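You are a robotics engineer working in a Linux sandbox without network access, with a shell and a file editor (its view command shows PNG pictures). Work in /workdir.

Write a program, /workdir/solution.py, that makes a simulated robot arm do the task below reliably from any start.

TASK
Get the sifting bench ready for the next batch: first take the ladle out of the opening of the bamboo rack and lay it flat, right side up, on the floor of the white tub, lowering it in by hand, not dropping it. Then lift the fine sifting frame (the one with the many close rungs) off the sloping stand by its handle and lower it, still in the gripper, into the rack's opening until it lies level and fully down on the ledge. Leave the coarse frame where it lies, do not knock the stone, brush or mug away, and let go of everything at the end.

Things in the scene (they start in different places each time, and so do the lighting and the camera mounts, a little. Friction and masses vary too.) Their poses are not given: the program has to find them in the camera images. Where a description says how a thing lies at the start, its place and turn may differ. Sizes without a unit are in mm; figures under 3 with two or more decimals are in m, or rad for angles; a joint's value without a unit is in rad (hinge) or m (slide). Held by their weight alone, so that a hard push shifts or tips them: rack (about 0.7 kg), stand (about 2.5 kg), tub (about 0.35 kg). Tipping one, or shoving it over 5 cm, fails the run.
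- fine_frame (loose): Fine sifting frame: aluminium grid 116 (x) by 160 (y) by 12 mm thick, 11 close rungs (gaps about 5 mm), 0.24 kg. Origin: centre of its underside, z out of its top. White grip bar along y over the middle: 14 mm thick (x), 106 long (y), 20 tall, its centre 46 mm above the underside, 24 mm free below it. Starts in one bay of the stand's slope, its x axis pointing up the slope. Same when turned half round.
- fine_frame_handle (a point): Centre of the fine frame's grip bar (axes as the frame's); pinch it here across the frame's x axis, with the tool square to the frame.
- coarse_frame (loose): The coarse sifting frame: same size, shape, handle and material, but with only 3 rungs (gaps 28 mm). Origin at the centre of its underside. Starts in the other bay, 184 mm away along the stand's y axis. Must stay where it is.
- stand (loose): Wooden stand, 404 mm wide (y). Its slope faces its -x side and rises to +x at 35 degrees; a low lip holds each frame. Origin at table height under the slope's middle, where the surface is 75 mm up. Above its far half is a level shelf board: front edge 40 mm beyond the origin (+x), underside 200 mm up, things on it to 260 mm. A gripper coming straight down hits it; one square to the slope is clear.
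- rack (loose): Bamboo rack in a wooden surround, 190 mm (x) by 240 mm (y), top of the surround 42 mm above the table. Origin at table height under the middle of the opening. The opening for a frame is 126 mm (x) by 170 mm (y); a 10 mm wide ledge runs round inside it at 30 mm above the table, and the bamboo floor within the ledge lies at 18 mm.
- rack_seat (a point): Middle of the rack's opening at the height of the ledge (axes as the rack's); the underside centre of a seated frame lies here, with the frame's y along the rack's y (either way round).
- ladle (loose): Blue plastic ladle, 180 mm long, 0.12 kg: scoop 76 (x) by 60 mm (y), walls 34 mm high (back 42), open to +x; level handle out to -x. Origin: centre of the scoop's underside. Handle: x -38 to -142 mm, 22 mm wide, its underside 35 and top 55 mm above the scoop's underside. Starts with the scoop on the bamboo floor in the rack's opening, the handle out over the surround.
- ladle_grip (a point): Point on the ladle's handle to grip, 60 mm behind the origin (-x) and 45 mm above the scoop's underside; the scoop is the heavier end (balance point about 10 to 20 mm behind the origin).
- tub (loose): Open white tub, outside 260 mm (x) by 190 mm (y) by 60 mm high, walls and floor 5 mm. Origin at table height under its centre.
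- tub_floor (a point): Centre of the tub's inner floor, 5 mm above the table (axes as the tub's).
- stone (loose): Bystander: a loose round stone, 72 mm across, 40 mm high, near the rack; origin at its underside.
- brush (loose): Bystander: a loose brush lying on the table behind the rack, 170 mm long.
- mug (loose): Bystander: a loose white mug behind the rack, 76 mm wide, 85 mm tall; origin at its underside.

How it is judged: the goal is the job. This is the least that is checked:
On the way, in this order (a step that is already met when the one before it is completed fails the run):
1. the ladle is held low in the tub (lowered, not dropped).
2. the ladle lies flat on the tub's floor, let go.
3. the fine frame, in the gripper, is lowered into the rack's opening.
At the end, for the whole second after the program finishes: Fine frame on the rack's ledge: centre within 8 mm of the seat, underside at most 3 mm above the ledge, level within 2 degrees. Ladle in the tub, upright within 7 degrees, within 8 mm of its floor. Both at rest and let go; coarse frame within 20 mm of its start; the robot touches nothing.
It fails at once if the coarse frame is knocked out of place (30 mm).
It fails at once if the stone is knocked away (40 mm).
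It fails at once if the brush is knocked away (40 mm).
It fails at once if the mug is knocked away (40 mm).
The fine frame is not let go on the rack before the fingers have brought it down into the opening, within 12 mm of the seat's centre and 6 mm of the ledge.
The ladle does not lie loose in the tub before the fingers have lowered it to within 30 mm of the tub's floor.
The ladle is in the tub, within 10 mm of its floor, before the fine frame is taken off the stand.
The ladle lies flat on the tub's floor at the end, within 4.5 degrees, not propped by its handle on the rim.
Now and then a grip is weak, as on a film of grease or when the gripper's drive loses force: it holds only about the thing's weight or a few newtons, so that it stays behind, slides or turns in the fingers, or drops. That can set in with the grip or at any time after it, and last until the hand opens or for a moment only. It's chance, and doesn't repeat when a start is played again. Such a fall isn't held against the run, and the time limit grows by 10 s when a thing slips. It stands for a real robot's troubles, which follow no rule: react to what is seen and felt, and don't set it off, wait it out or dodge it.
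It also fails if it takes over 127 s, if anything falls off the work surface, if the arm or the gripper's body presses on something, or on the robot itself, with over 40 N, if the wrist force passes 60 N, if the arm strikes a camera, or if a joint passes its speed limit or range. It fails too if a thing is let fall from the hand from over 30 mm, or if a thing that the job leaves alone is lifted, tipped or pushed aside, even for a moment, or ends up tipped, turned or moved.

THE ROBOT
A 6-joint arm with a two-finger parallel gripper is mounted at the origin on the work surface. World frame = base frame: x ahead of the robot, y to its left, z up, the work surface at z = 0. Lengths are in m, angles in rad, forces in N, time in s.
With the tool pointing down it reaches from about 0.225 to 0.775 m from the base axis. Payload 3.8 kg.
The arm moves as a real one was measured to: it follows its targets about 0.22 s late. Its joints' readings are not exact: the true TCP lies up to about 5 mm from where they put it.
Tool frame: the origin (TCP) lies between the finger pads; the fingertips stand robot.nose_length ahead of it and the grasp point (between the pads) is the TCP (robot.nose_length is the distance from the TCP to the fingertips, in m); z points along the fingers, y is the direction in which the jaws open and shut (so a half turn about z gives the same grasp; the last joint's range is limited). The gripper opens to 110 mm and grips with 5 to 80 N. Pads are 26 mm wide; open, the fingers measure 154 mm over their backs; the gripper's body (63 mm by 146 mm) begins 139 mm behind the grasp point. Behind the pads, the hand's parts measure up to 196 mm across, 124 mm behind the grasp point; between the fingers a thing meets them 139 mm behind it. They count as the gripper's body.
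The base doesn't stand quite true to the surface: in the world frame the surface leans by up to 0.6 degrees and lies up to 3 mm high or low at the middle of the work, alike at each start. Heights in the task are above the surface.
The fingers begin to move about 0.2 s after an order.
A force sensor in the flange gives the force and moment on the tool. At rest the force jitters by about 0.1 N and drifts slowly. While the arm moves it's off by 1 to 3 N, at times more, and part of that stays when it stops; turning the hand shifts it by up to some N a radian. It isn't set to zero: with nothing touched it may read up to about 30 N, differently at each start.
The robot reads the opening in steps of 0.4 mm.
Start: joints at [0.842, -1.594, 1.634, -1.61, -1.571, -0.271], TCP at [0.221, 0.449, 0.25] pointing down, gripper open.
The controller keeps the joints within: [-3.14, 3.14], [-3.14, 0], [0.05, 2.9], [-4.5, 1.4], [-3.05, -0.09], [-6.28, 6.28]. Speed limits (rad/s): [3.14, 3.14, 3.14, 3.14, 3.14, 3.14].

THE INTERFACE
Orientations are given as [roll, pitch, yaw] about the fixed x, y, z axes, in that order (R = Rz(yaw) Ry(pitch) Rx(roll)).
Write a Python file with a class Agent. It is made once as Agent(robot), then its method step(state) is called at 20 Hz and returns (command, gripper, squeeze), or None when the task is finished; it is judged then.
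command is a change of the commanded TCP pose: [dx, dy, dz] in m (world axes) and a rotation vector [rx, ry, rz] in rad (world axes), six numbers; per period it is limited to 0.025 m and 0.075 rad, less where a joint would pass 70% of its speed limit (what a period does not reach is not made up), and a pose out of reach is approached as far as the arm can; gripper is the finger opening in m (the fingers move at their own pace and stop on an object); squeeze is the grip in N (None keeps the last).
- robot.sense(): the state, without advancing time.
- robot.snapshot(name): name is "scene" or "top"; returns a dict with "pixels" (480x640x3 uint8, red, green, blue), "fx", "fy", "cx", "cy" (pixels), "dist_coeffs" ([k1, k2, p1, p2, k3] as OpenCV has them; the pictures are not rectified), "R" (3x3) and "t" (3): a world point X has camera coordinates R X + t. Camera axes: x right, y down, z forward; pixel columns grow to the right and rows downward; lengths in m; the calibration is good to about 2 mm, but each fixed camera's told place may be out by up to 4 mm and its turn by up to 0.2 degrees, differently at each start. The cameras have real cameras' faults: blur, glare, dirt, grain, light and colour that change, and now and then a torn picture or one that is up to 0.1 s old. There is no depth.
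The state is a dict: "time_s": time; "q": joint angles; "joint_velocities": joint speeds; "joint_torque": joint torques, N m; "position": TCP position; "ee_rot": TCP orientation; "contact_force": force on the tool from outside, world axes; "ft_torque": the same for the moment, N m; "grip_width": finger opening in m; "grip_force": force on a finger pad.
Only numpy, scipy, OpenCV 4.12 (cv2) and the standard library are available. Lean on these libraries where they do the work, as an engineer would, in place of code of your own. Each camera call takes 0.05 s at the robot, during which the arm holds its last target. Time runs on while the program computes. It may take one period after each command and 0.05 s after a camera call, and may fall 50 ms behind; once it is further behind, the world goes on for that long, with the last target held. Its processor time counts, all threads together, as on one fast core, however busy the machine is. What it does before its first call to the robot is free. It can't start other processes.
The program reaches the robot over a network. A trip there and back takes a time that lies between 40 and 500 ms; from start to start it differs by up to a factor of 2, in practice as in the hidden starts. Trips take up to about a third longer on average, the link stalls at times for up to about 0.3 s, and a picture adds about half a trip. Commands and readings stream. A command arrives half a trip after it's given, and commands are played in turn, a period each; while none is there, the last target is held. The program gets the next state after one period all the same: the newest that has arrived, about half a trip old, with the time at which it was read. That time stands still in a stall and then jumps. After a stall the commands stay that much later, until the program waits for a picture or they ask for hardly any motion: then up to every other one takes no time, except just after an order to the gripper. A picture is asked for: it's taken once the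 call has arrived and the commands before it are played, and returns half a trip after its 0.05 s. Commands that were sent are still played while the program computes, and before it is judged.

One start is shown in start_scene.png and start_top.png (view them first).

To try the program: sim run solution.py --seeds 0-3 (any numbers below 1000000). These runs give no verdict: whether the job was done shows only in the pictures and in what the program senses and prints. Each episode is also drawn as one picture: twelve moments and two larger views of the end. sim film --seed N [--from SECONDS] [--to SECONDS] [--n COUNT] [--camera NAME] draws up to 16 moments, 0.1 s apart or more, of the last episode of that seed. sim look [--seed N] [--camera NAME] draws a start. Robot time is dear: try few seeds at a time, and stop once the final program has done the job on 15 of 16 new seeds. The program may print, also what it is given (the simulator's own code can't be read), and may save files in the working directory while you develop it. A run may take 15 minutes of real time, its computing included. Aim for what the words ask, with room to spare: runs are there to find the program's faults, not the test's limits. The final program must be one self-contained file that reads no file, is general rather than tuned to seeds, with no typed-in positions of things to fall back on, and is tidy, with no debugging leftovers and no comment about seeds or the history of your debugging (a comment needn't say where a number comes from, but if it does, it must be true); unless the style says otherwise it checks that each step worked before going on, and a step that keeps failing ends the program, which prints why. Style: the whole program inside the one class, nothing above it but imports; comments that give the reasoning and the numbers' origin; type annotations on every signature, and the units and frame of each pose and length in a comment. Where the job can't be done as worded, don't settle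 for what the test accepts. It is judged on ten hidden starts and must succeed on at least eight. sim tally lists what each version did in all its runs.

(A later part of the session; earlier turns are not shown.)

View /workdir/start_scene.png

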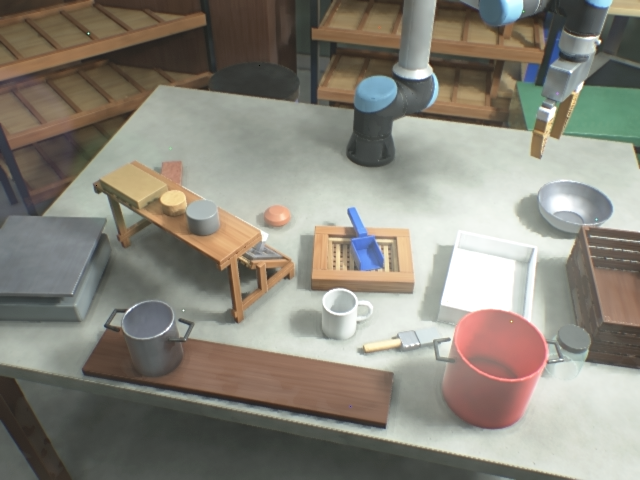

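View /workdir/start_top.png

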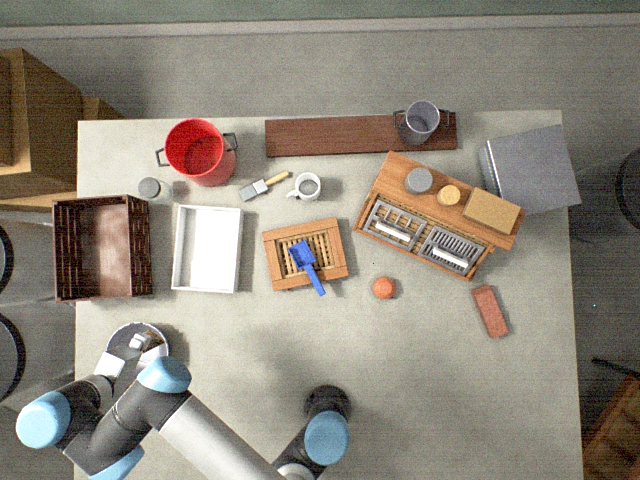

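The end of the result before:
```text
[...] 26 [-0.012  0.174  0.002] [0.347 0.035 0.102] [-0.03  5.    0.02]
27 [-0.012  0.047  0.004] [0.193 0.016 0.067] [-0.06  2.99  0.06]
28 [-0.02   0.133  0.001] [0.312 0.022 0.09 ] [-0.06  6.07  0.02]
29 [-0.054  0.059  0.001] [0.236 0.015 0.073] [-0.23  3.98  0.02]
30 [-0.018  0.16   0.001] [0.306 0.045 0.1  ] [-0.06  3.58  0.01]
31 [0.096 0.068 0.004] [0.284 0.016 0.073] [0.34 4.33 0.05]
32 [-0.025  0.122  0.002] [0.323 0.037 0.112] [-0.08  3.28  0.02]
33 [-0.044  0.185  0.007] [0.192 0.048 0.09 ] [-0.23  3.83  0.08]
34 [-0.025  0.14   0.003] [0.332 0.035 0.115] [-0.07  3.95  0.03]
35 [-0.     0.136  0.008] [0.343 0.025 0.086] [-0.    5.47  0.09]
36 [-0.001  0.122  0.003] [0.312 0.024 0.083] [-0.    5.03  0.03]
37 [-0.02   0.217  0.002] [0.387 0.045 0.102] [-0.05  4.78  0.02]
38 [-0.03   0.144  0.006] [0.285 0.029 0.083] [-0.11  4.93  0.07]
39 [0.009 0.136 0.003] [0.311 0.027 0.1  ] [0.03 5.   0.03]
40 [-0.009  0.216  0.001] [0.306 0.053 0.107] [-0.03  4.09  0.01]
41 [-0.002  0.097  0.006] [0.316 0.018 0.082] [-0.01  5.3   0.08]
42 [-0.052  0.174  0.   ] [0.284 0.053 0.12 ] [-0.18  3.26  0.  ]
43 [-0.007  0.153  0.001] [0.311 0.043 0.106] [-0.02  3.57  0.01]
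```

```bash
cd /workdir; cat > solution.py <<'E'
import itertools
from typing import Any, Generator, NamedTuple, Optional, Sequence

import cv2
import numpy as np
from scipy.optimize import differential_evolution
from scipy.spatial.transform import Rotation


class Agent:
    """Lays the ladle in the tub, then seats the fine sifting frame in the rack.

    Things are found by fitting box models to the edges in both cameras. The cameras and the arm disagree
    by more than the 5 mm of play in the rack, so a held thing is measured again beside its goal and the
    hand moves by the difference. Each placing is then checked, and a thing that slipped is looked for
    and picked up again.

    Poses are 4x4 matrices in m, in the world frame unless a comment names another. Lengths are in m and
    angles in rad, except in the box and patch tables, which are in mm. The job is written as generators:
    each `yield` lets one control period pass.
    """

    class Setback(Exception):
        """A step did not work, but the hand may open and try again."""

    class Failure(Exception):
        """The job cannot go on."""

    class View(NamedTuple):
        """One camera's picture, free of lens distortion."""
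        projection: np.ndarray  # 3x4, world point (m) to pixel
        eye: np.ndarray  # camera centre, world, m
        layers: np.ndarray  # per pixel: LIGHT, WOOD, BLUE

    # Picture layers: brightness (table = 1), red over blue, and blue over the rest. LINES exists in plan
    # searches only: +1 on an edge that runs along the thing's y, -1 on one along its x.
    LIGHT, WOOD, BLUE, LINES = range(4)

    # A model lists parts: (layer, +1 or -1 as the part is higher or lower in it than its background, boxes).
    # A box is (x0, x1, y0, y1, z0, z1) in mm in the thing's own frame. Sizes are the task's, except the
    # frame's 13 mm border (read off the top picture) and the scoop's 3 mm walls (an estimate).
    SURROUND = [(-95, -63, -120, 120, 0, 42), (63, 95, -120, 120, 0, 42),
                (-63, 63, -120, -85, 0, 42), (-63, 63, 85, 120, 0, 42)]
    RACK = [(WOOD, 1, SURROUND + [(-64, 64, -86, 86, 0, 18)])]
    TUB = [(LIGHT, 1, [(-130, 130, -95, -90, 0, 60), (-130, 130, 90, 95, 0, 60), (-130, -125, -95, 95, 0, 60),
                       (125, 130, -95, 95, 0, 60), (-130, 130, -95, 95, 0, 5)])]
    LADLE = [(BLUE, 1, [(-38, 38, -30, 30, 0, 3), (-38, 38, -30, -27, 0, 34), (-38, 38, 27, 30, 0, 34),
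                        (-38, -35, -30, 30, 0, 42), (-142, -38, -11, 11, 35, 55)])]
    FRAME = [(WOOD, -1, [(-58, -45, -80, 80, 0, 12), (45, 58, -80, 80, 0, 12), (-58, 58, -80, -67, 0, 12),
                         (-58, 58, 67, 80, 0, 12), (-46, 46, -68, 68, 0, 1)]),
             (LIGHT, 1, [(-7, 7, -53, 53, 36, 56)])]

    # A plan lists patches seen from above: (layer, weight, x0, x1, y0, y1), mm, in the thing's own frame.
    # Its score is the weighted sum of the patches' means, so a wider patch of opposite weight asks for contrast.
    LADLE_PLAN = [(BLUE, 1, -142, -38, -11, 11), (BLUE, 1, -38, 38, -30, 30), (BLUE, -2, -165, 60, -55, 55)]
    RACK_PLAN = [(WOOD, 2, -95, 95, -120, 120), (WOOD, -2, -115, 115, -140, 140),
                 (LINES, 0.25, -99, -91, -120, 120), (LINES, 0.25, 91, 99, -120, 120),
                 (LINES, -0.25, -95, 95, -124, -116), (LINES, -0.25, -95, 95, 116, 124)]
    TUB_PLAN = [(LIGHT, 1, -130, 130, -95, 95), (WOOD, -0.5, -130, 130, -95, 95),
                (LINES, 0.25, -133, -125, -95, 95), (LINES, 0.25, 125, 133, -95, 95),
                (LINES, -0.25, -130, 130, -98, -90), (LINES, -0.25, -130, 130, 90, 98)]
    # The stand shows as two white bars in line, wood between them and the shelf beyond; origin between the bars.
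    STAND_PLAN = [(LIGHT, 1, -8, 8, -142, -42), (LIGHT, 1, -8, 8, 42, 142),
                  (LIGHT, -1, -30, 30, -142, -42), (LIGHT, -1, -30, 30, 42, 142),
                  (WOOD, -0.25, -8, 8, -142, -42), (WOOD, -0.25, -8, 8, 42, 142),
                  (WOOD, 0.5, 100, 180, -180, 180), (WOOD, 0.25, -20, 60, -12, 12)]
    # A lone frame shows as one white bar, crossed by rungs, within its outline.
    FRAME_PLAN = [(LIGHT, 1, -7, 7, -50, 50), (LIGHT, -1, -30, 30, -50, 50), (LINES, 0.5, -10, 10, -50, 50),
                  (LINES, -0.75, -42, -18, -60, 60), (LINES, -0.75, 18, 42, -60, 60),
                  (LINES, 0.25, -60, -42, -70, 70), (LINES, 0.25, 42, 60, -70, 70)]

    REACH = (0.15, 0.80, -0.62, 0.62)  # searched part of the surface: x0, x1, y0, y1, world, m
    CELL = 0.004  # plan search grid, m: about one pixel of the top camera
    # The UR5e's Denavit-Hartenberg table (d in m, a in m, alpha); it gives this arm's TCP readings to about 1 mm.
    LINKS = [(0.1625, 0, np.pi / 2), (0, -0.425, 0), (0, -0.3922, 0), (0.1333, 0, np.pi / 2), (0.0997, 0, -np.pi / 2)]

    PERIOD = 0.05  # s
    SLOPE = np.radians(35)
    LEDGE, SURROUND_TOP, BAMBOO, TUB_FLOOR = 0.030, 0.042, 0.018, 0.005  # heights above the table, m
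    # TCP in the ladle's frame, m: 4 mm behind and 8 mm above the task's grip point, which keeps the pads
    # 13 mm from the scoop and the fingertips 10 mm above the rack's surround.
    LADLE_GRIP = (-0.064, 0.0, 0.053)
    LADLE_LIP = (0.038, 0.0, 0.0)  # front edge of the scoop's floor, ladle frame, m
    FRAME_GRIP = (0.0, 0.0, 0.046)  # centre of the grip bar, in the frame's own axes, m
    LOOKOUT = (0.28, 0.10, 0.26)  # TCP, world, m: near the base, where the arm hides nothing on the bench
    # Squeezes, N. Contact is stiff (about 20 N/mm measured) and is felt up to 0.8 s late, so things are
    # picked up and set down with a light grip that slides before the force gets high.
    LIGHT_GRIP, FIRM_GRIP = 8.0, 20.0
    TOUCH = 3.5  # N: clear of the 1.5 N by which the reading wanders in a slow move
    CREEP = 0.005  # m/s, while feeling for contact
    TRIES = 4

    def __init__(self, robot: Any) -> None:
        cv2.setNumThreads(1)  # all threads count against the clock, so more of them gain nothing
        self.robot = robot
        self.state: dict = robot.sense()
        self.target = self._hand()  # commanded TCP pose
        self.opening, self.squeeze = 0.11, self.FIRM_GRIP  # m, N
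        self.held_width = 0.0  # thickness of what the fingers should be holding, m; 0 for nothing
        self.scene_shift = np.zeros(3)  # moves the scene camera into agreement with the top one, world, m
        self.rack = self.tub = self.stand = np.eye(4)  # poses, set by the survey
        self.job = self._job()

    def step(self, state: dict) -> Optional[tuple[np.ndarray, float, float]]:
        """Runs the job for one period and sends the change of the commanded pose (m, rad, world axes)."""
        self.state = state
        self.sent = self.target  # the TCP pose that the commands so far add up to
        try:
            next(self.job)
        except StopIteration:
            return None
        except self.Failure as why:
            print(f"Stopped: {why}.")
            return None
        return self._difference(self.sent, self.target), self.opening, self.squeeze

    # ---------------------------------------------------------------- the job

    def _job(self) -> Generator[None, None, None]:
        """The whole task, in the order asked for."""
        ladle, frame = yield from self._survey()
        yield from self._stow_ladle(ladle)
        yield from self._seat_frame(frame)
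        print("Done: the ladle lies in the tub and the fine frame on the ledge.")

    def _survey(self) -> Generator[None, None, tuple[np.ndarray, np.ndarray]]:
        """Finds rack, tub and stand, and returns the poses of the ladle and the fine frame."""
        for _ in range(self.TRIES):
            views = yield from self._look(2)
            top = views[0]
            flat = (0.02, 0.02, 0, 0, 0, 0.12)  # a thing on the table can only slide and turn
            self.rack = self._search(top, self.SURROUND_TOP, self.RACK_PLAN, 180, 5)
            top, scene = self._align(views)
            _, rack_fit = self._fit(self.RACK, self.rack, [top], (0.001, 0.001, 0, 0, 0, 0))
            tub = self._search(top, 0.06, self.TUB_PLAN, 180, 4)
            self.tub, tub_fit = self._fit(self.TUB, tub, [top, scene], (0.01, 0.01, 0, 0, 0, 0.06))
            ladle = self._raised(self._search(top, 0.055, self.LADLE_PLAN, 360, 10), self.BAMBOO)
            ladle, ladle_fit = self._fit(self.LADLE, ladle, [top, scene], flat)
            # The bars' tops lie 56 mm off the slope: 121 mm up and 32 mm short of the stand's origin.
            self.stand = self._search(top, 0.121, self.STAND_PLAN, 360, 4) @ self._pose((0.032, 0, 0))
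            frames = [self._fit_in_bay(top, side)[0] for side in (-1, 1)]
            fine, self.coarse = sorted(frames, key=lambda pose: self._coarseness(top, pose))
            spacing = np.linalg.norm(fine[:3, 3] - self.coarse[:3, 3])  # m, 0.184 by the task
            # Right fits scored over 0.3 (tub: 0.08) and the frames differed over tenfold, even when washed out.
            if (min(rack_fit, ladle_fit) > 0.25 and tub_fit > 0.05 and abs(spacing - 0.184) < 0.008
                    and self._coarseness(top, self.coarse) > 3 * self._coarseness(top, fine)):
                return ladle, fine
        raise self.Failure("the things on the bench could not be made out")

    def _stow_ladle(self, ladle: np.ndarray) -> Generator[None, None, None]:
        """Moves the ladle from its pose into the tub, until it has been laid there by hand and lies flat."""
        for _ in range(self.TRIES):
            try:
                hold = yield from self._pick_ladle(ladle)
                yield from self._lay_ladle(hold)
                laid = True
            except self.Setback as why:
                print(f"Ladle: {why}.")
                laid = False
            views = yield from self._let_go_and_look()
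            ladle = self._find_ladle(views)
            if laid and self._lies_in_tub(ladle):
                return
        raise self.Failure("the ladle could not be laid flat in the tub")

    def _pick_ladle(self, ladle: np.ndarray) -> Generator[None, None, np.ndarray]:
        """Lifts the ladle just clear and returns the hold: the TCP's pose in the ladle's frame."""
        if self._tilt(ladle) > 0.7:
            raise self.Failure("the ladle has fallen over")
        grasp = self._nearer(ladle @ self._pose(self.LADLE_GRIP, (np.pi, 0, 0)), self.target)
        hold = np.linalg.inv(ladle) @ grasp
        yield from self._grasp(grasp, 0.022)
        self.squeeze = self.FIRM_GRIP
        # A weak grip leaves the heavy scoop lying. Seen after 20 mm, that is still harmless.
        yield from self._move(self._raised(grasp, 0.02), 0.05)
        views = yield from self._look(1)
        seen = self._see_held_ladle(views, hold, (0.0, 0.2))
        rise = ((seen - ladle) @ (*self.LADLE_LIP, 1))[2]  # of the scoop's lip, m
        if rise < 0.008 or self._drive_is_weak():
            yield from self._put_back(grasp)
        return hold

    def _lay_ladle(self, hold: np.ndarray) -> Generator[None, None, None]:
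        """Carries the ladle over and lowers it onto the tub's floor. `hold`: TCP pose in the ladle's frame."""
        # The ladle's middle is 52 mm behind its origin. The handle points at the robot, so that both
        # cameras see the scoop past the hand.
        goal = self._nearer(self.tub, np.eye(4)) @ self._pose((0.052, 0, self.TUB_FLOOR))
        # Should it swing down, the lip hangs 115 mm below the TCP, and still has to clear the 60 mm rim.
        height = 0.19  # TCP above the table, m
        yield from self._move(self._raised(self.target, max(0.0, height - self.target[2, 3])), 0.15)
        down = goal @ hold  # TCP pose with the ladle lying at the goal
        yield from self._move(self._raised(down, height - down[2, 3]), 0.22)
        views = yield from self._look(1)
        seen = self._see_held_ladle(views, hold, (0.0, 0.4, 0.8, 1.2))
        grip = (np.linalg.inv(seen) @ self._hand())[:3, 3]  # TCP in the ladle's frame, m
        droop = max(0.0, np.arctan2(-seen[2, 0], seen[2, 2]))  # scoop down, rad
        # A drooping ladle lands on its lip; the hand then swings about the lip until the ladle lies flat.
        path = []  # TCP poses, from the lip's first touch to lying flat
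        for angle in np.linspace(droop, 0, int(droop / 0.1) + 2):
            tipped = goal @ self._pose(self.LADLE_LIP, (0, angle, 0))
            path.append(down.copy())
            path[-1][:3, 3] = (tipped @ (*(grip - self.LADLE_LIP), 1))[:3]
        yield from self._move(self._raised(path[0], 0.007), 0.1)
        self.squeeze = self.LIGHT_GRIP
        if droop > 0.1:
            for pose in path:
                yield from self._move(self._raised(pose, 0.002), 0.05, least=0.1)
        # The floor is due within a few mm of where the cameras, or else the first hold, put it.
        yield from self._feel_down(min(path[-1][2, 3], down[2, 3]) - 0.005)

    def _seat_frame(self, frame: np.ndarray) -> Generator[None, None, None]:
        """Moves the fine frame from its pose into the rack, until it has been seated by hand and lies level."""
        for _ in range(self.TRIES):
            try:
                hold = yield from self._pick_frame(frame)
                yield from self._carry_frame(hold)
                yield from self._insert_frame(hold)
                lowered = True
            except self.Setback as why:
                print(f"Fine frame: {why}.")
                lowered = False
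            views = yield from self._let_go_and_look()
            frame = self._find_frame(views)
            if lowered and self._is_seated(frame):
                return
        raise self.Failure("the fine frame could not be seated")

    def _pick_frame(self, frame: np.ndarray) -> Generator[None, None, np.ndarray]:
        """Lifts the frame square off what it lies on and returns the hold: the TCP's pose in the frame's axes."""
        if self._tilt(frame) > 0.9:
            raise self.Failure("the fine frame has fallen over")
        grasp = self._nearer(frame @ self._pose(self.FRAME_GRIP, (np.pi, 0, np.pi / 2)), self.target)
        yield from self._grasp(grasp, 0.014)
        # The grip firms up only once the frame is free to centre itself without shoving the stand.
        yield from self._move(grasp @ self._pose((0, 0, -0.008)), 0.02)
        self.squeeze = self.FIRM_GRIP
        # The pads overlap the bar by 29 mm, so a frame that stays behind shows in the finger opening.
        yield from self._move(grasp @ self._pose((0, 0, -0.035)), 0.05)
        yield from self._settle()
        if self._drive_is_weak():
            yield from self._put_back(grasp)
        return np.linalg.inv(frame) @ grasp

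    def _carry_frame(self, hold: np.ndarray) -> Generator[None, None, None]:
        """Levels the frame and brings it over the rack. `hold`: TCP pose in the frame's axes."""
        # Underside 80 mm up: over stone and rack even if the frame slides to the fingertips.
        height = 0.08  # m
        frame = self.target @ np.linalg.inv(hold)
        here, there = (np.linalg.inv(self.stand) @ pose[:, 3] for pose in (frame, self.rack))  # stand frame, m
        # A lane 170 mm before the stand's origin keeps the frame's corners (99 mm out) off the coarse frame.
        lane = -0.17  # x in the stand's frame, m
        if abs(here[1]) < 0.25:
            stops = [(min(here[0], lane), here[1]), (min(there[0], lane), there[1])]  # stand frame, m
        else:
            stops = [here[:2], there[:2]]
        seat = self._nearer(self.rack, frame)
        for (x, y), facing, speed in zip(stops, (frame, seat), (0.15, 0.2)):
            place = (self.stand @ (x, y, height, 1))[:3]
            yield from self._move(self._pose(place, (0, 0, self._yaw(facing))) @ hold, speed)
        yield from self._move(self._raised(seat, height) @ hold, 0.15, least=0.0)

    def _insert_frame(self, hold: np.ndarray) -> Generator[None, None, None]:
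        """Lowers the frame onto the ledge, and tries again if it catches. `hold`: TCP pose in the frame's axes."""
        aim = np.zeros(3)  # offset from the seat's centre, rack frame, m
        for _ in range(self.TRIES):
            # 14 mm over the surround the frame shows best, grey against wood.
            seat = self._nearer(self.rack, self.target @ np.linalg.inv(hold))
            yield from self._move(self._raised(seat, self.SURROUND_TOP + 0.014) @ hold, 0.06)
            views = yield from self._look(2)
            frame = self._see_held_frame(views, hold, False)
            hold = np.linalg.inv(frame) @ self._hand()
            seat = self._nearer(self.rack @ self._pose(aim), frame)
            yield from self._move(self._raised(seat, self.SURROUND_TOP + 0.006) @ hold, 0.03)
            self.squeeze = self.LIGHT_GRIP
            yield from self._feel_down((self._raised(seat, self.LEDGE) @ hold)[2, 3] - 0.006)
            views = yield from self._look(1)
            frame = self._see_held_frame(views, hold, True)
            if self._is_seated(frame):
                return
            print("Fine frame: it caught on the surround.")
            offset = (np.linalg.inv(self.rack) @ frame)[:2, 3]  # rack frame, m
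            aim[:2] -= 0.002 * offset / np.linalg.norm(offset)
            yield from self._move(self._raised(self.target, 0.018), 0.04)
            self.squeeze = self.FIRM_GRIP
        raise self.Failure("the fine frame keeps catching on the rack's surround")

    def _lies_in_tub(self, ladle: np.ndarray) -> bool:
        """Whether a ladle at this pose lies flat on the tub's floor, as far as the cameras can tell."""
        local = np.linalg.inv(self.tub) @ ladle  # tub frame
        ends = local @ np.array([(0.038, 0, 0, 1), (-0.142, 0, 0.045, 1)]).T  # lip and handle's end, tub frame, m
        inside = np.all(np.abs(ends[:2].T) < (0.125, 0.09))
        return bool(inside and local[2, 3] < self.TUB_FLOOR + 0.012 and self._tilt(ladle) < 0.2)

    def _is_seated(self, frame: np.ndarray) -> bool:
        """Whether a frame at this pose is down on the ledge."""
        # With one edge on the 12 mm higher surround, its centre is 6 mm up or more and it tips by 0.075 or more.
        x, y, z = (np.linalg.inv(self.rack) @ frame)[:3, 3]  # rack frame, m
        return bool(max(abs(x), abs(y)) < 0.007 and z < self.LEDGE + 0.004 and self._tilt(frame) < 0.06)

    # ---------------------------------------------------------------- hand and arm

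    def _grasp(self, grasp: np.ndarray, thickness: float) -> Generator[None, None, None]:
        """Comes in along the fingers to the TCP pose `grasp` and closes lightly on a handle (`thickness`, m)."""
        self.opening = thickness + 0.032  # 16 mm a side, over the 10 mm or so between cameras and arm
        yield from self._move(grasp @ self._pose((0, 0, -0.09)), 0.25)
        yield from self._settle()
        yield from self._move(grasp, 0.08)
        yield from self._settle()
        self.opening, self.squeeze = 0.0, self.LIGHT_GRIP
        for _ in range(60):  # 3 s: the link's delay and the fingers' travel take about 1 s
            yield
            if self.state["grip_width"] < thickness + 0.004:
                break
        yield from self._wait(0.2)
        if abs(self.state["grip_width"] - thickness) > 0.006:
            raise self.Setback("the fingers did not close on the handle")
        self.held_width = thickness

    def _drive_is_weak(self) -> bool:
        """Whether the pads press with under half of the firm grip."""
        return bool(self.state["grip_force"] < self.FIRM_GRIP / 2)

    def _put_back(self, grasp: np.ndarray) -> Generator[None, None, None]:
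        """Returns a weakly held thing to the TCP pose it was gripped at, for a fresh grip."""
        self.squeeze = self.LIGHT_GRIP
        yield from self._move(grasp, 0.04)
        raise self.Setback("the grip was too weak")

    def _let_go_and_look(self) -> Generator[None, None, list[View]]:
        """Opens the hand, backs out along the fingers, and looks at the bench from the lookout."""
        self.held_width = 0.0
        self.opening = 0.05
        for _ in range(60):
            yield
            if self.state["grip_width"] > self.opening - 0.004:
                break
        else:
            raise self.Failure("the fingers did not open")
        yield from self._move(self.target @ self._pose((0, 0, -np.clip(0.2 - self.target[2, 3], 0, 0.12))), 0.15)
        yield from self._move(self._pose(self.LOOKOUT, (np.pi, 0, self._yaw(self.target))), 0.25)
        return self._align((yield from self._look(2)))

    def _move(self, goal: np.ndarray, speed: float, least: float = 0.3) -> Generator[None, None, None]:
        """Moves the TCP straight to a pose, easing in and out, at a mean `speed` (m/s), in `least` s or more."""
        start = self.target
        change = self._difference(start, goal)
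        # Turning at 0.8 rad/s on average peaks at 0.063 rad a period, within the 0.075 allowed.
        duration = max(np.linalg.norm(change[:3]) / speed, np.linalg.norm(change[3:]) / 0.8, least)  # s
        steps = int(duration / self.PERIOD) + 1
        for share in 0.5 - 0.5 * np.cos(np.pi * np.arange(1, steps + 1) / steps):
            self.target = start.copy()
            self.target[:3, :3] = Rotation.from_rotvec(share * change[3:]).as_matrix() @ start[:3, :3]
            self.target[:3, 3] += share * change[:3]
            yield from self._wait(self.PERIOD)

    def _wait(self, seconds: float) -> Generator[None, None, None]:
        """Lets time pass, and notices when the fingers shut on nothing."""
        for _ in range(round(seconds / self.PERIOD)):
            yield
            if self.state["grip_width"] < self.held_width / 2:
                raise self.Setback("it slipped out of the fingers")

    def _settle(self) -> Generator[None, None, None]:
        """Waits until the readings show the hand at its target, making up what a speed limit cut off."""
        for _ in range(2):
            for _ in range(40):  # 2 s, twice the longest delay of link and arm
                yield from self._wait(self.PERIOD)
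                error = self._difference(self._hand(), self.target)
                if np.linalg.norm(error[:3]) < 0.0015 and np.linalg.norm(error[3:]) < 0.005:
                    return
            if np.linalg.norm(error[:3]) > 0.05:
                break
            goal, self.target = self.target, self._hand()
            self.sent = self.target
            yield from self._move(goal, 0.03)
        raise self.Failure("the arm does not reach its target")

    def _feel_down(self, lowest: float) -> Generator[None, None, None]:
        """Creeps down until the hand feels support, or until the TCP is at the height `lowest` (world, m)."""
        yield from self._settle()
        free = self.state["contact_force"][2]  # the sensor is not zeroed, N
        while self.target[2, 3] > lowest and self.state["contact_force"][2] < free + self.TOUCH:
            self.target = self._raised(self.target, -self.CREEP * self.PERIOD)
            yield from self._wait(self.PERIOD)
        yield from self._wait(0.3)  # the arm follows 0.22 s late

    def _hand(self) -> np.ndarray:
        """The TCP pose as last read."""
        return self._pose(self.state["position"], self.state["ee_rot"])

    def _arm_boxes(self) -> list[tuple[np.ndarray, list]]:
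        """What the robot hides from the cameras: (pose, boxes in mm in that frame), a little oversize."""
        links = [self._pose(rpy=(0, 0, np.pi))]
        for angle, (d, a, alpha) in zip(self.state["q"], self.LINKS):
            links.append(links[-1] @ self._pose((0, 0, d), (0, 0, angle)) @ self._pose((a, 0, 0), (alpha, 0, 0)))
        w = 500 * self.state["grip_width"]  # half the opening, mm
        fingers_and_body = [(-18, 18, -w - 14, w + 14, -30, 22), (-18, 18, -w - 45, w + 45, -140, -30),
                            (-37, 37, -78, 78, -230, -130)]
        return [(self._hand(), fingers_and_body),
                (links[5], [(-43, 43, -43, 43, -60, 120), (-43, 43, -43, 160, -43, 43)]),
                (links[4], [(-43, 43, -190, 0, -43, 43)]),
                (links[3], [(0, 392, -45, 45, -40, 55)])]

    # ---------------------------------------------------------------- finding things

    def _align(self, views: list[View]) -> list[View]:
        """Fits the rack in each view, and shifts the scene camera so that both put it in the same place."""
        top, scene = views
        self.rack, _ = self._fit(self.RACK, self.rack, [top], (0.02, 0.02, 0, 0, 0, 0.12))
        other, _ = self._fit(self.RACK, self.rack, [scene], (0.025, 0.02, 0, 0, 0, 0))
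        shift = self.rack[:3, 3] - other[:3, 3]  # world, m
        self.scene_shift = self.scene_shift + shift
        return [top, self.View(scene.projection @ self._pose(-shift), scene.eye + shift, scene.layers)]

    def _fit_in_bay(self, top: View, side: int) -> tuple[np.ndarray, float]:
        """Pose and score of a frame in the bay on the stand's -y or +y `side`."""
        bay = self.stand @ self._pose((0, side * 0.092, 0.075))  # level, on the slope in the bay's middle
        return self._fit(self.FRAME, bay @ self._pose(rpy=(0, -self.SLOPE, 0)), [top],
                         (0.015, 0.015, 0, 0, 0, 0.1), pivot=bay)

    def _coarseness(self, top: View, frame: np.ndarray) -> float:
        """How strongly wood shows through a frame at this pose in stripes of the coarse rungs' pitch."""
        x, y = np.meshgrid(np.linspace(0.018, 0.04, 8), np.linspace(-0.058, 0.058, 100))  # clear of the bar, m
        wood = self._sample(top.layers, top.projection @ frame, x, y, 0.008)[..., self.WOOD].mean(1)
        pitch = 0.0345  # m: a 28 mm gap and a rung
        return float(abs(np.mean((wood - wood.mean()) * np.exp(2j * np.pi * y[:, 0] / pitch))))

    def _see_held_ladle(self, views: list[View], hold: np.ndarray, droops: Sequence[float]) -> np.ndarray:
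        """Pose of the ladle in the fingers, starting from `hold` (TCP in its frame) turned by each droop (rad)."""
        grip = self._hand() @ np.linalg.inv(hold) @ self._pose(self.LADLE_GRIP)  # the ladle's axes at the TCP
        back = self._pose(np.negative(self.LADLE_GRIP))
        fits = [self._fit(self.LADLE, grip @ self._pose(rpy=(0, droop, 0)) @ back, views,
                          (0.016, 0.012, 0.02, 0, 0.25, 0), self._arm_boxes(), grip) for droop in droops]
        return max(fits, key=self._score_of)[0]

    def _see_held_frame(self, views: list[View], hold: np.ndarray, touching: bool) -> np.ndarray:
        """Pose of the frame in the fingers, starting from `hold` (TCP pose in its axes)."""
        guess = self._hand() @ np.linalg.inv(hold)
        hiders = self._arm_boxes() + [(self.rack, self.SURROUND)]
        # It can swing about the pads' axis; only when it rests on something can it also tip between them.
        span = (0.01, 0.01, 0.014, 0.16, 0.12, 0) if touching else (0.016, 0.016, 0.02, 0.16, 0, 0)
        frame, score = self._fit(self.FRAME, guess, views, span, hiders)
        if not touching and self._tilt(np.linalg.inv(guess) @ frame) < 0.05:
            frame[:3, :3] = guess[:3, :3]  # so small a swing is the fit's noise
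        return frame

    def _find_ladle(self, views: list[View]) -> np.ndarray:
        """Pose of the ladle lying anywhere on the bench."""
        start = self._search(views[0], 0.045, self.LADLE_PLAN, 360, 10)
        ladle, score = self._fit(self.LADLE, self._raised(start, 0.02), views, (0.02, 0.02, 0.03, 0.3, 0.4, 0.2))
        return ladle

    def _find_frame(self, views: list[View]) -> np.ndarray:
        """Pose of the fine frame lying anywhere on the bench."""
        frame, score = self._fit(self.FRAME, self._raised(self.rack, self.LEDGE + 0.003), views,
                                 (0.012, 0.012, 0.01, 0.12, 0.15, 0.06), [(self.rack, self.SURROUND)])
        if score < 0.25:
            raise self.Failure("the fine frame is lost")
        return frame

    # ---------------------------------------------------------------- pictures and fitting

    def _look(self, count: int) -> Generator[None, None, list[View]]:
        """The top and the scene view, each merged from `count` pictures, once the arm has come to rest."""
        yield from self._wait(0.4)  # the arm is 0.22 s late, and a picture may be 0.1 s old
        views = [self._view("top", count, np.zeros(3)), self._view("scene", count, self.scene_shift)]
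        self.state = self.robot.sense()
        yield from self._wait(self.PERIOD)
        return views

    def _view(self, camera: str, count: int, shift: np.ndarray) -> View:
        """Merges pictures into a view whose camera is moved by `shift` (world, m)."""
        x, y = np.meshgrid(np.linspace(0.2, 0.7, 30), np.linspace(-0.4, 0.4, 40))  # mostly bare table, world, m
        total, weights = 0.0, []
        # The exposure flickers. Washed-out pictures count for little, and up to two more are taken for them.
        while sum(weights) < count - 0.6 and len(weights) < count + 2:
            shot = self.robot.snapshot(camera)
            lens = np.array([[shot["fx"], 0, shot["cx"]], [0, shot["fy"], shot["cy"]], [0, 0, 1]])
            projection = lens @ np.c_[shot["R"], shot["t"]] @ self._pose(-shift)
            rgb = shot["pixels"].astype(np.float32)
            table = self._sample(rgb, projection, x, y, 0.0).reshape(-1, 3)
            level = table.mean(1, keepdims=True)
            grey = np.median(table / (level + 1), 0) * np.median(level) + 1  # the table's colour
            weights.append(max(float(np.mean(level < 250)) ** 2, 0.02))
            total = total + rgb * (weights[-1] / grey)
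        rgb = cv2.undistort(total / sum(weights), lens, np.asarray(shot["dist_coeffs"]))
        red, green, blue = cv2.split(rgb)
        light = (red + green + blue) / 3
        scale = 0.6 * cv2.GaussianBlur(light, (0, 0), 1.0) + 0.3  # evens out shade without blowing up grain
        layers = cv2.merge([light, np.maximum(red - blue, -0.05) / scale,
                            np.maximum(blue - (red + green) / 2, 0) / scale])
        return self.View(projection, shift - np.transpose(shot["R"]) @ shot["t"], layers)

    def _search(self, top: View, height: float, plan: list, turn: int, step: int) -> np.ndarray:
        """The pose on the table at which a plan best matches the top view, flattened at `height` (m).

        Yaws are tried over `turn` degrees, every `step` degrees.
        """
        x0, x1, y0, y1 = self.REACH
        x, y = np.meshgrid(np.arange(x0, x1, self.CELL), np.arange(y0, y1, self.CELL))  # world, m
        flat = self._sample(cv2.GaussianBlur(top.layers, (0, 0), 1.0), top.projection, x, y, height)
        # Squaring the complex gradient doubles its angle, so that edges of either sign add up.
        slope = cv2.Sobel(flat, -1, 1, 0) + 1j * cv2.Sobel(flat, -1, 0, 1)
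        grain = (slope ** 2).sum(2) / ((np.abs(slope) ** 2).sum(2) + 0.2)
        grain = cv2.GaussianBlur(np.dstack([grain.real, grain.imag]), (0, 0), 1.0)
        # The colours are cut off where they are plainly wood or blue, so that shape decides, not shade.
        colours = [np.clip(flat[..., self.LIGHT], 0, 1.5), np.clip(flat[..., self.WOOD] / 0.3, 0, 1),
                   np.clip(flat[..., self.BLUE] / 0.6, 0, 1)]
        cells = int(np.hypot(*np.abs(plan)[:, 2:].reshape(-1, 2, 2).max((0, 2))) / 1000 / self.CELL) + 1
        east, north = np.meshgrid(*[np.arange(-cells, cells + 1) * self.CELL * 1000] * 2)  # world x and y, mm
        matches = []
        for yaw in np.radians(np.arange(-turn / 2, turn / 2, step)):
            u, v = east * np.cos(yaw) + north * np.sin(yaw), north * np.cos(yaw) - east * np.sin(yaw)  # own frame
            kernels = {}
            for layer, weight, u0, u1, v0, v1 in plan:
                patch = ((u >= u0) & (u <= u1) & (v >= v0) & (v <= v1)).astype(np.float32)
                kernels[layer] = kernels.get(layer, 0) + patch * (weight / patch.sum())
            layers = colours + [grain @ np.float32([np.cos(2 * yaw), np.sin(2 * yaw)])]
            match = sum(cv2.filter2D(layers[layer], -1, kernel, borderType=cv2.BORDER_CONSTANT)
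                        for layer, kernel in kernels.items())
            _, peak, _, (i, j) = cv2.minMaxLoc(match)
            matches.append((self._pose((x[j, i], y[j, i], 0), (0, 0, yaw)), peak))
        return max(matches, key=self._score_of)[0]

    def _fit(self, model: list, guess: np.ndarray, views: list[View], span: Sequence[float],
             hiders: Sequence[tuple] = (), pivot: Optional[np.ndarray] = None) -> tuple[np.ndarray, float]:
        """The pose near `guess` at which a model's edges best match the views, and their mean score.

        `span` bounds the shift (m) along and the turn (rad) about the axes of the pose `pivot`, by default
        the thing's own. `hiders` are (pose, boxes in mm in that frame) that block the view.
        """
        free = np.asarray(span) > 0
        axes = np.eye(4) if pivot is None else np.linalg.inv(guess) @ pivot  # the pivot in the thing's frame
        pose, score = guess, 0.0

        def moved(changes: np.ndarray) -> np.ndarray:
            """Poses for changes (one per column; m and rad, pivot's axes) of the current pose."""
            full = np.zeros((changes.shape[1], 6))
            full[:, free] = changes.T
            steps = np.tile(np.eye(4), (len(full), 1, 1))
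            steps[:, :3, :3] = Rotation.from_rotvec(full[:, 3:]).as_matrix()
            steps[:, :3, 3] = full[:, :3]
            return pose @ axes @ steps @ np.linalg.inv(axes)

        def cost(changes: np.ndarray) -> np.ndarray:
            """Mean edge score, negated, for each column of changes."""
            poses = moved(changes)
            return -np.hstack([self._edge_scores(poses, *target, max(blur, 1.0)) for target in targets]).mean(1)

        # A blurred pass catches the edges from afar, a sharp one within a third of the span pins them down.
        for blur, share in ((2.0, 1.0), (0.8, 0.35)):  # pixels, share of the span
            targets = [(edges, view.projection, cv2.GaussianBlur(view.layers, (0, 0), blur)) for view in views
                       if len(edges := self._edges(model, pose, view, hiders))]
            if not targets:
                break
            bounds = np.outer(np.asarray(span)[free] * share, (-1, 1))
            found = differential_evolution(cost, bounds, x0=np.zeros(len(bounds)), popsize=10, tol=1e-4,
                                           maxiter=10 + 5 * len(bounds), mutation=(0.4, 0.8), recombination=0.9,
                                           rng=0, polish=False, vectorized=True, updating="deferred")
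            pose, score = moved(found.x[:, None])[0], float(-found.fun)
        return pose, score

    def _edges(self, model: list, pose: np.ndarray, view: View, hiders: Sequence[tuple]) -> np.ndarray:
        """Visible points on a model's edges, 7 mm apart.

        A row holds the point (own frame, m), the edge's normal in the picture, and for each layer the sign
        of the step expected across the edge, which is 0 unless the edge is on its part's outline.
        """
        eye = (np.linalg.inv(pose) @ (*view.eye, 1))[:3]  # own frame, m
        # Shrunk by 0.2 mm, so that a box does not hide its own near edges.
        solid = [np.add(box, (0.2, -0.2) * 3) for _, _, boxes in model for box in boxes]
        rows = []
        for layer, sign, boxes in model:
            points, along = [], []
            for box, axis in itertools.product(np.reshape(boxes, (-1, 3, 2)) / 1000, range(3)):
                ticks = list(box)
                ticks[axis] = np.linspace(*box[axis], 2 * int(np.ptp(box[axis]) / 0.007) + 1)[1::2]
                points.append(np.stack(np.meshgrid(*ticks), -1).reshape(-1, 3))
                along.append(np.tile(np.eye(3)[axis], (len(points[-1]), 1)))
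            points = np.vstack(points)
            across = np.cross(np.vstack(along), points - eye)
            length = np.linalg.norm(across, axis=1)
            across /= length[:, None]
            # Edges seen nearly end on have no direction in the picture.
            seen = (length > 0.4 * np.linalg.norm(eye)) & (self._ray(eye, points, solid) > 0.9995)
            for where, blocks in hiders:
                into = np.linalg.inv(where) @ pose
                ends = np.vstack([eye, points]) @ into[:3, :3].T + into[:3, 3]  # hider's frame, m
                seen &= self._ray(ends[0], ends[1:], blocks) > 1
            before, beyond = (np.isfinite(self._ray(eye, points + side * across, boxes)) for side in (-0.001, 0.001))
            outline = before.astype(float) - beyond
            projection = view.projection @ pose
            normal = (self._pixels(projection, points + 0.005 * across) - self._pixels(projection, points)).T
            normal /= np.linalg.norm(normal, axis=1, keepdims=True)
            rows.append(np.c_[points, normal, np.outer(sign * outline, np.eye(3)[layer])][seen])
        return np.vstack(rows).astype(np.float32)

    def _edge_scores(self, poses: np.ndarray, edges: np.ndarray, projection: np.ndarray, layers: np.ndarray,
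                     reach: float) -> np.ndarray:
        """For each pose and edge point, how well the picture's step across it (+-`reach` pixels) fits."""
        u, v = np.moveaxis(self._pixels(projection @ poses, edges[:, :3]), -2, 0)
        du, dv = reach * edges[:, 3:5].T
        before, beyond = (cv2.remap(layers, u + side * du, v + side * dv, cv2.INTER_LINEAR,
                                    borderMode=cv2.BORDER_REPLICATE) for side in (-1, 1))
        step = before - beyond
        expected = np.einsum("pec,ec->pe", step, edges[:, 5:])
        size = np.sqrt(np.einsum("pec,pec->pe", step, step))
        # Both terms level off, so that a few glaring edges cannot outvote the rest.
        return expected / (np.abs(expected) + 0.3) + 0.5 * size / (size + 0.3)

    def _sample(self, image: np.ndarray, projection: np.ndarray, x: np.ndarray, y: np.ndarray,
                z: float) -> np.ndarray:
        """An image's values on the grid x, y at height z (m, in the frame that `projection` takes)."""
        u, v = self._pixels(projection, np.c_[x.ravel(), y.ravel(), np.full(x.size, z)]).reshape(2, *x.shape)
        return cv2.remap(image, u, v, cv2.INTER_LINEAR, borderMode=cv2.BORDER_REPLICATE)

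    # ---------------------------------------------------------------- geometry

    @staticmethod
    def _pixels(projection: np.ndarray, points: np.ndarray) -> np.ndarray:
        """Pixel columns and rows (..., 2, n) of n points (m, in the frame that the projections take)."""
        scaled = projection[..., :3] @ points.T + projection[..., 3:]
        return (scaled[..., :2, :] / scaled[..., 2:, :]).astype(np.float32)

    @staticmethod
    def _ray(eye: np.ndarray, points: np.ndarray, boxes: Sequence) -> np.ndarray:
        """Share of the way from eye to each point (m) at which a box (mm, same frame) is met; inf if none is."""
        shares = (np.reshape(boxes, (-1, 3, 2)) / 1000 - eye[:, None]) / ((points - eye)[:, None, :, None] + 1e-12)
        enter, leave = shares.min(3).max(2), shares.max(3).min(2)
        return np.where(enter < leave, enter, np.inf).min(1)

    @staticmethod
    def _score_of(fit: tuple[np.ndarray, float]) -> float:
        """The score of a (pose, score) pair."""
        return fit[1]

    @staticmethod
    def _pose(xyz: Sequence[float] = (0, 0, 0), rpy: Sequence[float] = (0, 0, 0)) -> np.ndarray:
        """Pose from a position (m) and roll, pitch, yaw (rad), both in the parent frame."""
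        pose = np.eye(4)
        pose[:3, :3] = Rotation.from_euler("xyz", rpy).as_matrix()
        pose[:3, 3] = xyz
        return pose

    @staticmethod
    def _difference(start: np.ndarray, goal: np.ndarray) -> np.ndarray:
        """Shift (m) and rotation vector (rad) from one pose to another, world axes."""
        return np.r_[goal[:3, 3] - start[:3, 3], Rotation.from_matrix(goal[:3, :3] @ start[:3, :3].T).as_rotvec()]

    @classmethod
    def _raised(cls, pose: np.ndarray, rise: float) -> np.ndarray:
        """A pose moved up by `rise` (world z, m)."""
        return cls._pose((0, 0, rise)) @ pose

    @classmethod
    def _nearer(cls, pose: np.ndarray, other: np.ndarray) -> np.ndarray:
        """A pose, or the same turned half round its own z, whichever is turned less from `other`."""
        return pose if np.sum(pose[:3, :2] * other[:3, :2]) >= 0 else pose @ cls._pose(rpy=(0, 0, np.pi))

    @staticmethod
    def _tilt(pose: np.ndarray) -> float:
        """Angle between a pose's z and its parent's, rad."""
        return float(np.arccos(np.clip(pose[2, 2], -1, 1)))

    @staticmethod
    def _yaw(pose: np.ndarray) -> float:
        """Heading of a pose's x axis about world z, rad."""
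        return float(np.arctan2(pose[1, 0], pose[0, 0]))
E
cat > devtail.py <<'E'


_Base = Agent
def _d(T): return np.r_[T[:3,3]*1000,Rotation.from_matrix(T[:3,:3]).as_euler('xyz',degrees=True)].round(1).tolist()
class _Rob:
    def __init__(s,r,o): s.r=r; s.o=o
    def sense(s): return s.r.sense()
    def snapshot(s,n):
        x=s.r.snapshot(n); s.o.shots.append((n,x)); return x
class Agent(_Base):
    def __init__(self, robot):
        self.log=[];self.shots=[];self.looks=[];self.fits=[];self.notes=[]
        super().__init__(_Rob(robot,self))
    def say(self,*a):
        t='%.1f '%self.state['time_s']+' '.join(str(x) for x in a); self.notes.append(t)
    def step(self,state):
        import pickle,traceback
        try: out=super().step(state)
        except Exception: traceback.print_exc(); print(traceback.format_exc()); out=None
        self.log.append((state,self.target,self.opening,self.squeeze,self.held_width))
        if out is None or (state['time_s']>124 and not hasattr(self,'dumped')):
            self.dumped=1
            name='r%s_%d'%(TAG,int(abs(self.looks[0]['shots'][0][1]['t'][2])*1e5)%10000)
            pickle.dump(dict(log=self.log,looks=self.looks,notes=self.notes,tub=self.tub,rack=self.rack,stand=self.stand,coarse=getattr(self,'coarse',None)),open('/workdir/logs/%s.pkl'%name,'wb'))
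            print(name); print('\n'.join(self.notes))
        return out
    def _look(self,n):
        self.shots=[]
        v=yield from super()._look(n)
        self.looks.append(dict(shots=self.shots,state=self.state,shift=self.scene_shift,rack=self.rack,fits=[]))
        return v
    def _fit(self,model,*a,**k):
        r=super()._fit(model,*a,**k); self.q=r[1]
        self.looks[-1]['fits'].append(([n for n in('RACK','TUB','LADLE','FRAME') if getattr(self,n) is model][0],r)); return r
    def qof(self,T):
        c=[r[1] for n,r in self.looks[-1]['fits'] if np.allclose(r[0][:3,3],T[:3,3])]
        return round(c[-1],2) if c else None
    def _align(self,v):
        old=self.rack; r=super()._align(v); self.say('align',(self.scene_shift*1000).round(1)[:2],'rack moved',_d(np.linalg.inv(old)@self.rack)[:2],_d(self.rack)[:2],'shots',len(self.looks[-1]['shots'])); return r
    def _see_held_ladle(self,v,hold,*a):
        T=super()._see_held_ladle(v,hold,*a); self.say('held ladle',_d(hold@np.linalg.inv(self._hand())@T),self.qof(T)); return T
    def _see_held_frame(self,v,hold,t):
        T=super()._see_held_frame(v,hold,t); self.say('held frame',t,_d(np.linalg.inv(self.rack)@T),self.qof(T)); return T
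    def _find_ladle(self,*a):
        T=super()._find_ladle(*a); self.say('ladle in tub frame',_d(np.linalg.inv(self.tub)@T),self.qof(T)); return T
    def _find_frame(self,*a):
        T=super()._find_frame(*a); self.say('frame in rack frame',_d(np.linalg.inv(self.rack)@T),self.qof(T)); return T
    def _feel_down(self,low):
        k=len(self.log)
        r=yield from super()._feel_down(low)
        f=[l[0]['contact_force'][2] for l in self.log[k:]]
        self.say('felt: stop above lowest %.1f dF %.1f'%((self.target[2,3]-low)*1000,max(f)-np.median(f))); return r
E
cat > mk.sh <<'E'
#!/bin/bash
(cat solution.py; echo "TAG='$1'"; cat devtail.py; [ -n "$2" ] && cat $2) > dev.py
E
chmod +x mk.sh; ./mk.sh a; time sim run dev.py --seeds 2-5
```

```text
seed 2: ran (71.57 s, 2.71 s of it while the program computed)
  peaks (forces smoothed over 0.04 s; joint_speed as a share of its limit): {'wrist_N': 11.66, 'joint_speed': 0.61}
  printed:
    Ladle: the grip was too weak.
    Ladle: the grip was too weak.
    Ladle: the grip was too weak.
    Stopped: the ladle could not be laid flat in the tub.
    ra_1299
    2.8 align [ 4.3 -1.7] rack moved [0.7, 0.5] [470.8, 100.4] shots 4
    11.8 held ladle [2.0, 4.8, 0.0, 0.0, -5.7, 0.0] 0.6
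    15.5 held ladle [1.2, 4.8, -2.6, 0.0, -6.0, 0.0] 0.55
    21.6 felt: stop above lowest 2.3 dF 10.0
    27.7 align [ 4.6 -2.7] rack moved [0.5, 0.0] [471.3, 100.3] shots 4
    27.7 ladle in tub frame [69.7, 0.1, 19.2, 10.0, -30.1, -11.8] 0.52
    35.2 held ladle [-7.0, 5.6, -5.5, -0.0, 17.3, -0.0] 0.56
    41.8 align [ 4.6 -1.6] rack moved [-0.1, -0.1] [471.2, 100.3] shots 4
    41.8 ladle in tub frame [70.7, 9.0, 19.9, 9.5, -29.5, -13.4] 0.5
    49.1 held ladle [-4.6, 5.8, -5.6, -0.0, 14.4, -0.0] 0.54
    55.8 align [ 4.5 -1.5] rack moved [-0.0, 0.0] [471.1, 100.3] shots 4
    55.8 ladle in tub frame [72.4, 17.4, 15.5, 8.0, -20.8, -13.8] 0.49
    63.2 held ladle [-0.9, 6.1, -11.5, -0.0, -11.5, -0.0] 0.49
    69.9 align [ 4.7 -2.7] rack moved [0.2, -0.1] [471.3, 100.2] shots 4
    69.9 ladle in tub frame [76.6, 25.9, 25.4, 10.9, -28.9, -18.1] 0.48
seed 3: ran (71.21 s, 2.72 s of it while the program computed)
  peaks (forces smoothed over 0.04 s; joint_speed as a share of its limit): {'wrist_N': 13.31, 'joint_speed': 0.48}
  printed:
    Ladle: the grip was too weak.
    Ladle: the grip was too weak.
    Ladle: the grip was too weak.
    Stopped: the ladle could not be laid flat in the tub.
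    ra_2915
    2.7 align [-1.7  0.5] rack moved [-2.0, -0.8] [488.0, 11.2] shots 4
    12.0 held ladle [-0.7, 0.1, -3.0, 0.0, -5.9, 0.0] 0.64
    16.3 held ladle [-3.7, 5.5, 0.2, -0.0, -0.2, 0.0] 0.44
    20.5 felt: stop above lowest 4.0 dF 9.7
    27.3 align [-1.6  0.3] rack moved [-0.0, -0.2] [488.0, 11.1] shots 5
    27.3 ladle in tub frame [61.4, 1.5, 14.4, 14.5, -27.5, -12.4] 0.51
    34.7 held ladle [-8.5, 4.4, -6.3, -0.0, 18.8, -0.0] 0.61
    41.3 align [-1.7  0.2] rack moved [-0.0, 0.1] [488.0, 11.1] shots 4
    41.3 ladle in tub frame [65.2, 7.3, 17.8, 14.3, -26.1, -14.0] 0.47
    48.7 held ladle [-9.3, 2.7, -6.4, 0.0, 19.0, 0.0] 0.57
    55.3 align [-1.7  0.2] rack moved [0.1, -0.1] [488.1, 11.1] shots 4
    55.3 ladle in tub frame [67.7, 11.9, 19.3, 14.0, -26.8, -16.1] 0.49
    62.8 held ladle [-9.5, 2.6, -6.3, 0.0, 18.4, 0.0] 0.56
    69.5 align [-1.7  0.5] rack moved [-0.0, 0.1] [488.1, 11.1] shots 4
    69.5 ladle in tub frame [67.7, 17.2, 19.8, 14.9, -25.9, -18.0] 0.49
seed 4: ran (57.68 s, 1.99 s of it while the program computed)
  peaks (forces smoothed over 0.04 s; joint_speed as a share of its limit): {'wrist_N': 17.82, 'joint_speed': 0.48}
  printed:
    Done: the ladle lies in the tub and the fine frame on the ledge.
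    ra_1013
    3.1 align [4.9 0.1] rack moved [-1.9, 2.1] [476.4, 118.4] shots 4
    12.2 held ladle [0.4, 1.5, 0.4, -0.0, -1.0, -0.0] 0.63
    16.2 held ladle [-28.3, 11.0, -22.0, 0.0, 7.6, -0.0] 0.61
    23.2 felt: stop above lowest 2.4 dF 8.2
    29.7 align [5.1 0.1] rack moved [0.3, -0.0] [476.7, 118.3] shots 4
    29.7 ladle in tub frame [76.7, -3.2, 6.6, 7.6, -2.2, -2.3] 0.44
    42.9 held frame False [-0.9, 0.4, 52.6, -0.0, 0.0, 0.0] 0.45
    48.4 felt: stop above lowest 2.5 dF 15.5
    50.2 held frame True [0.6, -0.0, 30.1, -1.1, 0.7, -0.0] 0.5
    55.9 align [6.2 1.3] rack moved [0.3, -0.4] [477.0, 117.9] shots 4
    55.9 frame in rack frame [0.3, 1.2, 28.9, -0.8, 0.8, 0.3] 0.53
seed 5: ran (83.84 s, 2.95 s of it while the program computed)
  peaks (forces smoothed over 0.04 s; joint_speed as a share of its limit): {'wrist_N': 5.9, 'joint_speed': 0.49}
  printed:
    Ladle: the grip was too weak.
    Ladle: the grip was too weak.
    Stopped: the ladle could not be laid flat in the tub.
    ra_657
    3.1 align [2. 4.] rack moved [2.0, 0.5] [504.1, 48.4] shots 4
    12.5 held ladle [1.2, 1.6, 3.2, -0.0, 4.1, -0.0] 0.56
    16.6 held ladle [-47.3, 11.5, -26.3, -0.0, 27.5, 0.0] 0.6
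    23.5 felt: stop above lowest -0.1 dF 1.5
    29.9 align [1.8 4.3] rack moved [0.0, -0.1] [504.1, 48.3] shots 4
    29.9 ladle in tub frame [78.1, -6.4, 22.5, 10.8, -30.5, -10.0] 0.42
    37.7 held ladle [6.2, 3.7, -5.5, 0.0, 6.2, -0.0] 0.4
    41.3 held ladle [-15.6, 5.4, -13.5, -0.0, 28.5, -0.0] 0.6
    46.3 felt: stop above lowest -0.0 dF 0.9
    52.8 align [1.6 4.2] rack moved [-0.1, 0.1] [503.9, 48.4] shots 4
    52.8 ladle in tub frame [67.9, 1.4, 17.5, 12.3, -29.1, -10.2] 0.46
    60.6 held ladle [-4.8, 3.7, -5.1, 0.0, 17.3, 0.0] 0.54
    67.6 align [1.5 3.8] rack moved [0.0, -0.4] [504.0, 48.0] shots 4
    67.6 ladle in tub frame [68.3, 7.7, 17.5, 12.4, -29.0, -12.2] 0.37
    75.2 held ladle [-3.3, 3.3, -3.9, -0.0, 17.3, -0.0] 0.52
    82.1 align [1.9 3.8] rack moved [0.0, 0.2] [504.0, 48.2] shots 4
    82.1 ladle in tub frame [69.5, 13.4, 19.0, 11.0, -28.5, -13.3] 0.39
seed 2 drawn, picture: /workdir/pics/film_11_2.png
seed 3 drawn, picture: /workdir/pics/film_11_3.png
seed 4 drawn, picture: /workdir/pics/film_11_4.png
seed 5 drawn, picture: /workdir/pics/film_11_5.png
4 run

real	1m15.407s
user	0m0.025s
sys	0m0.007s
```

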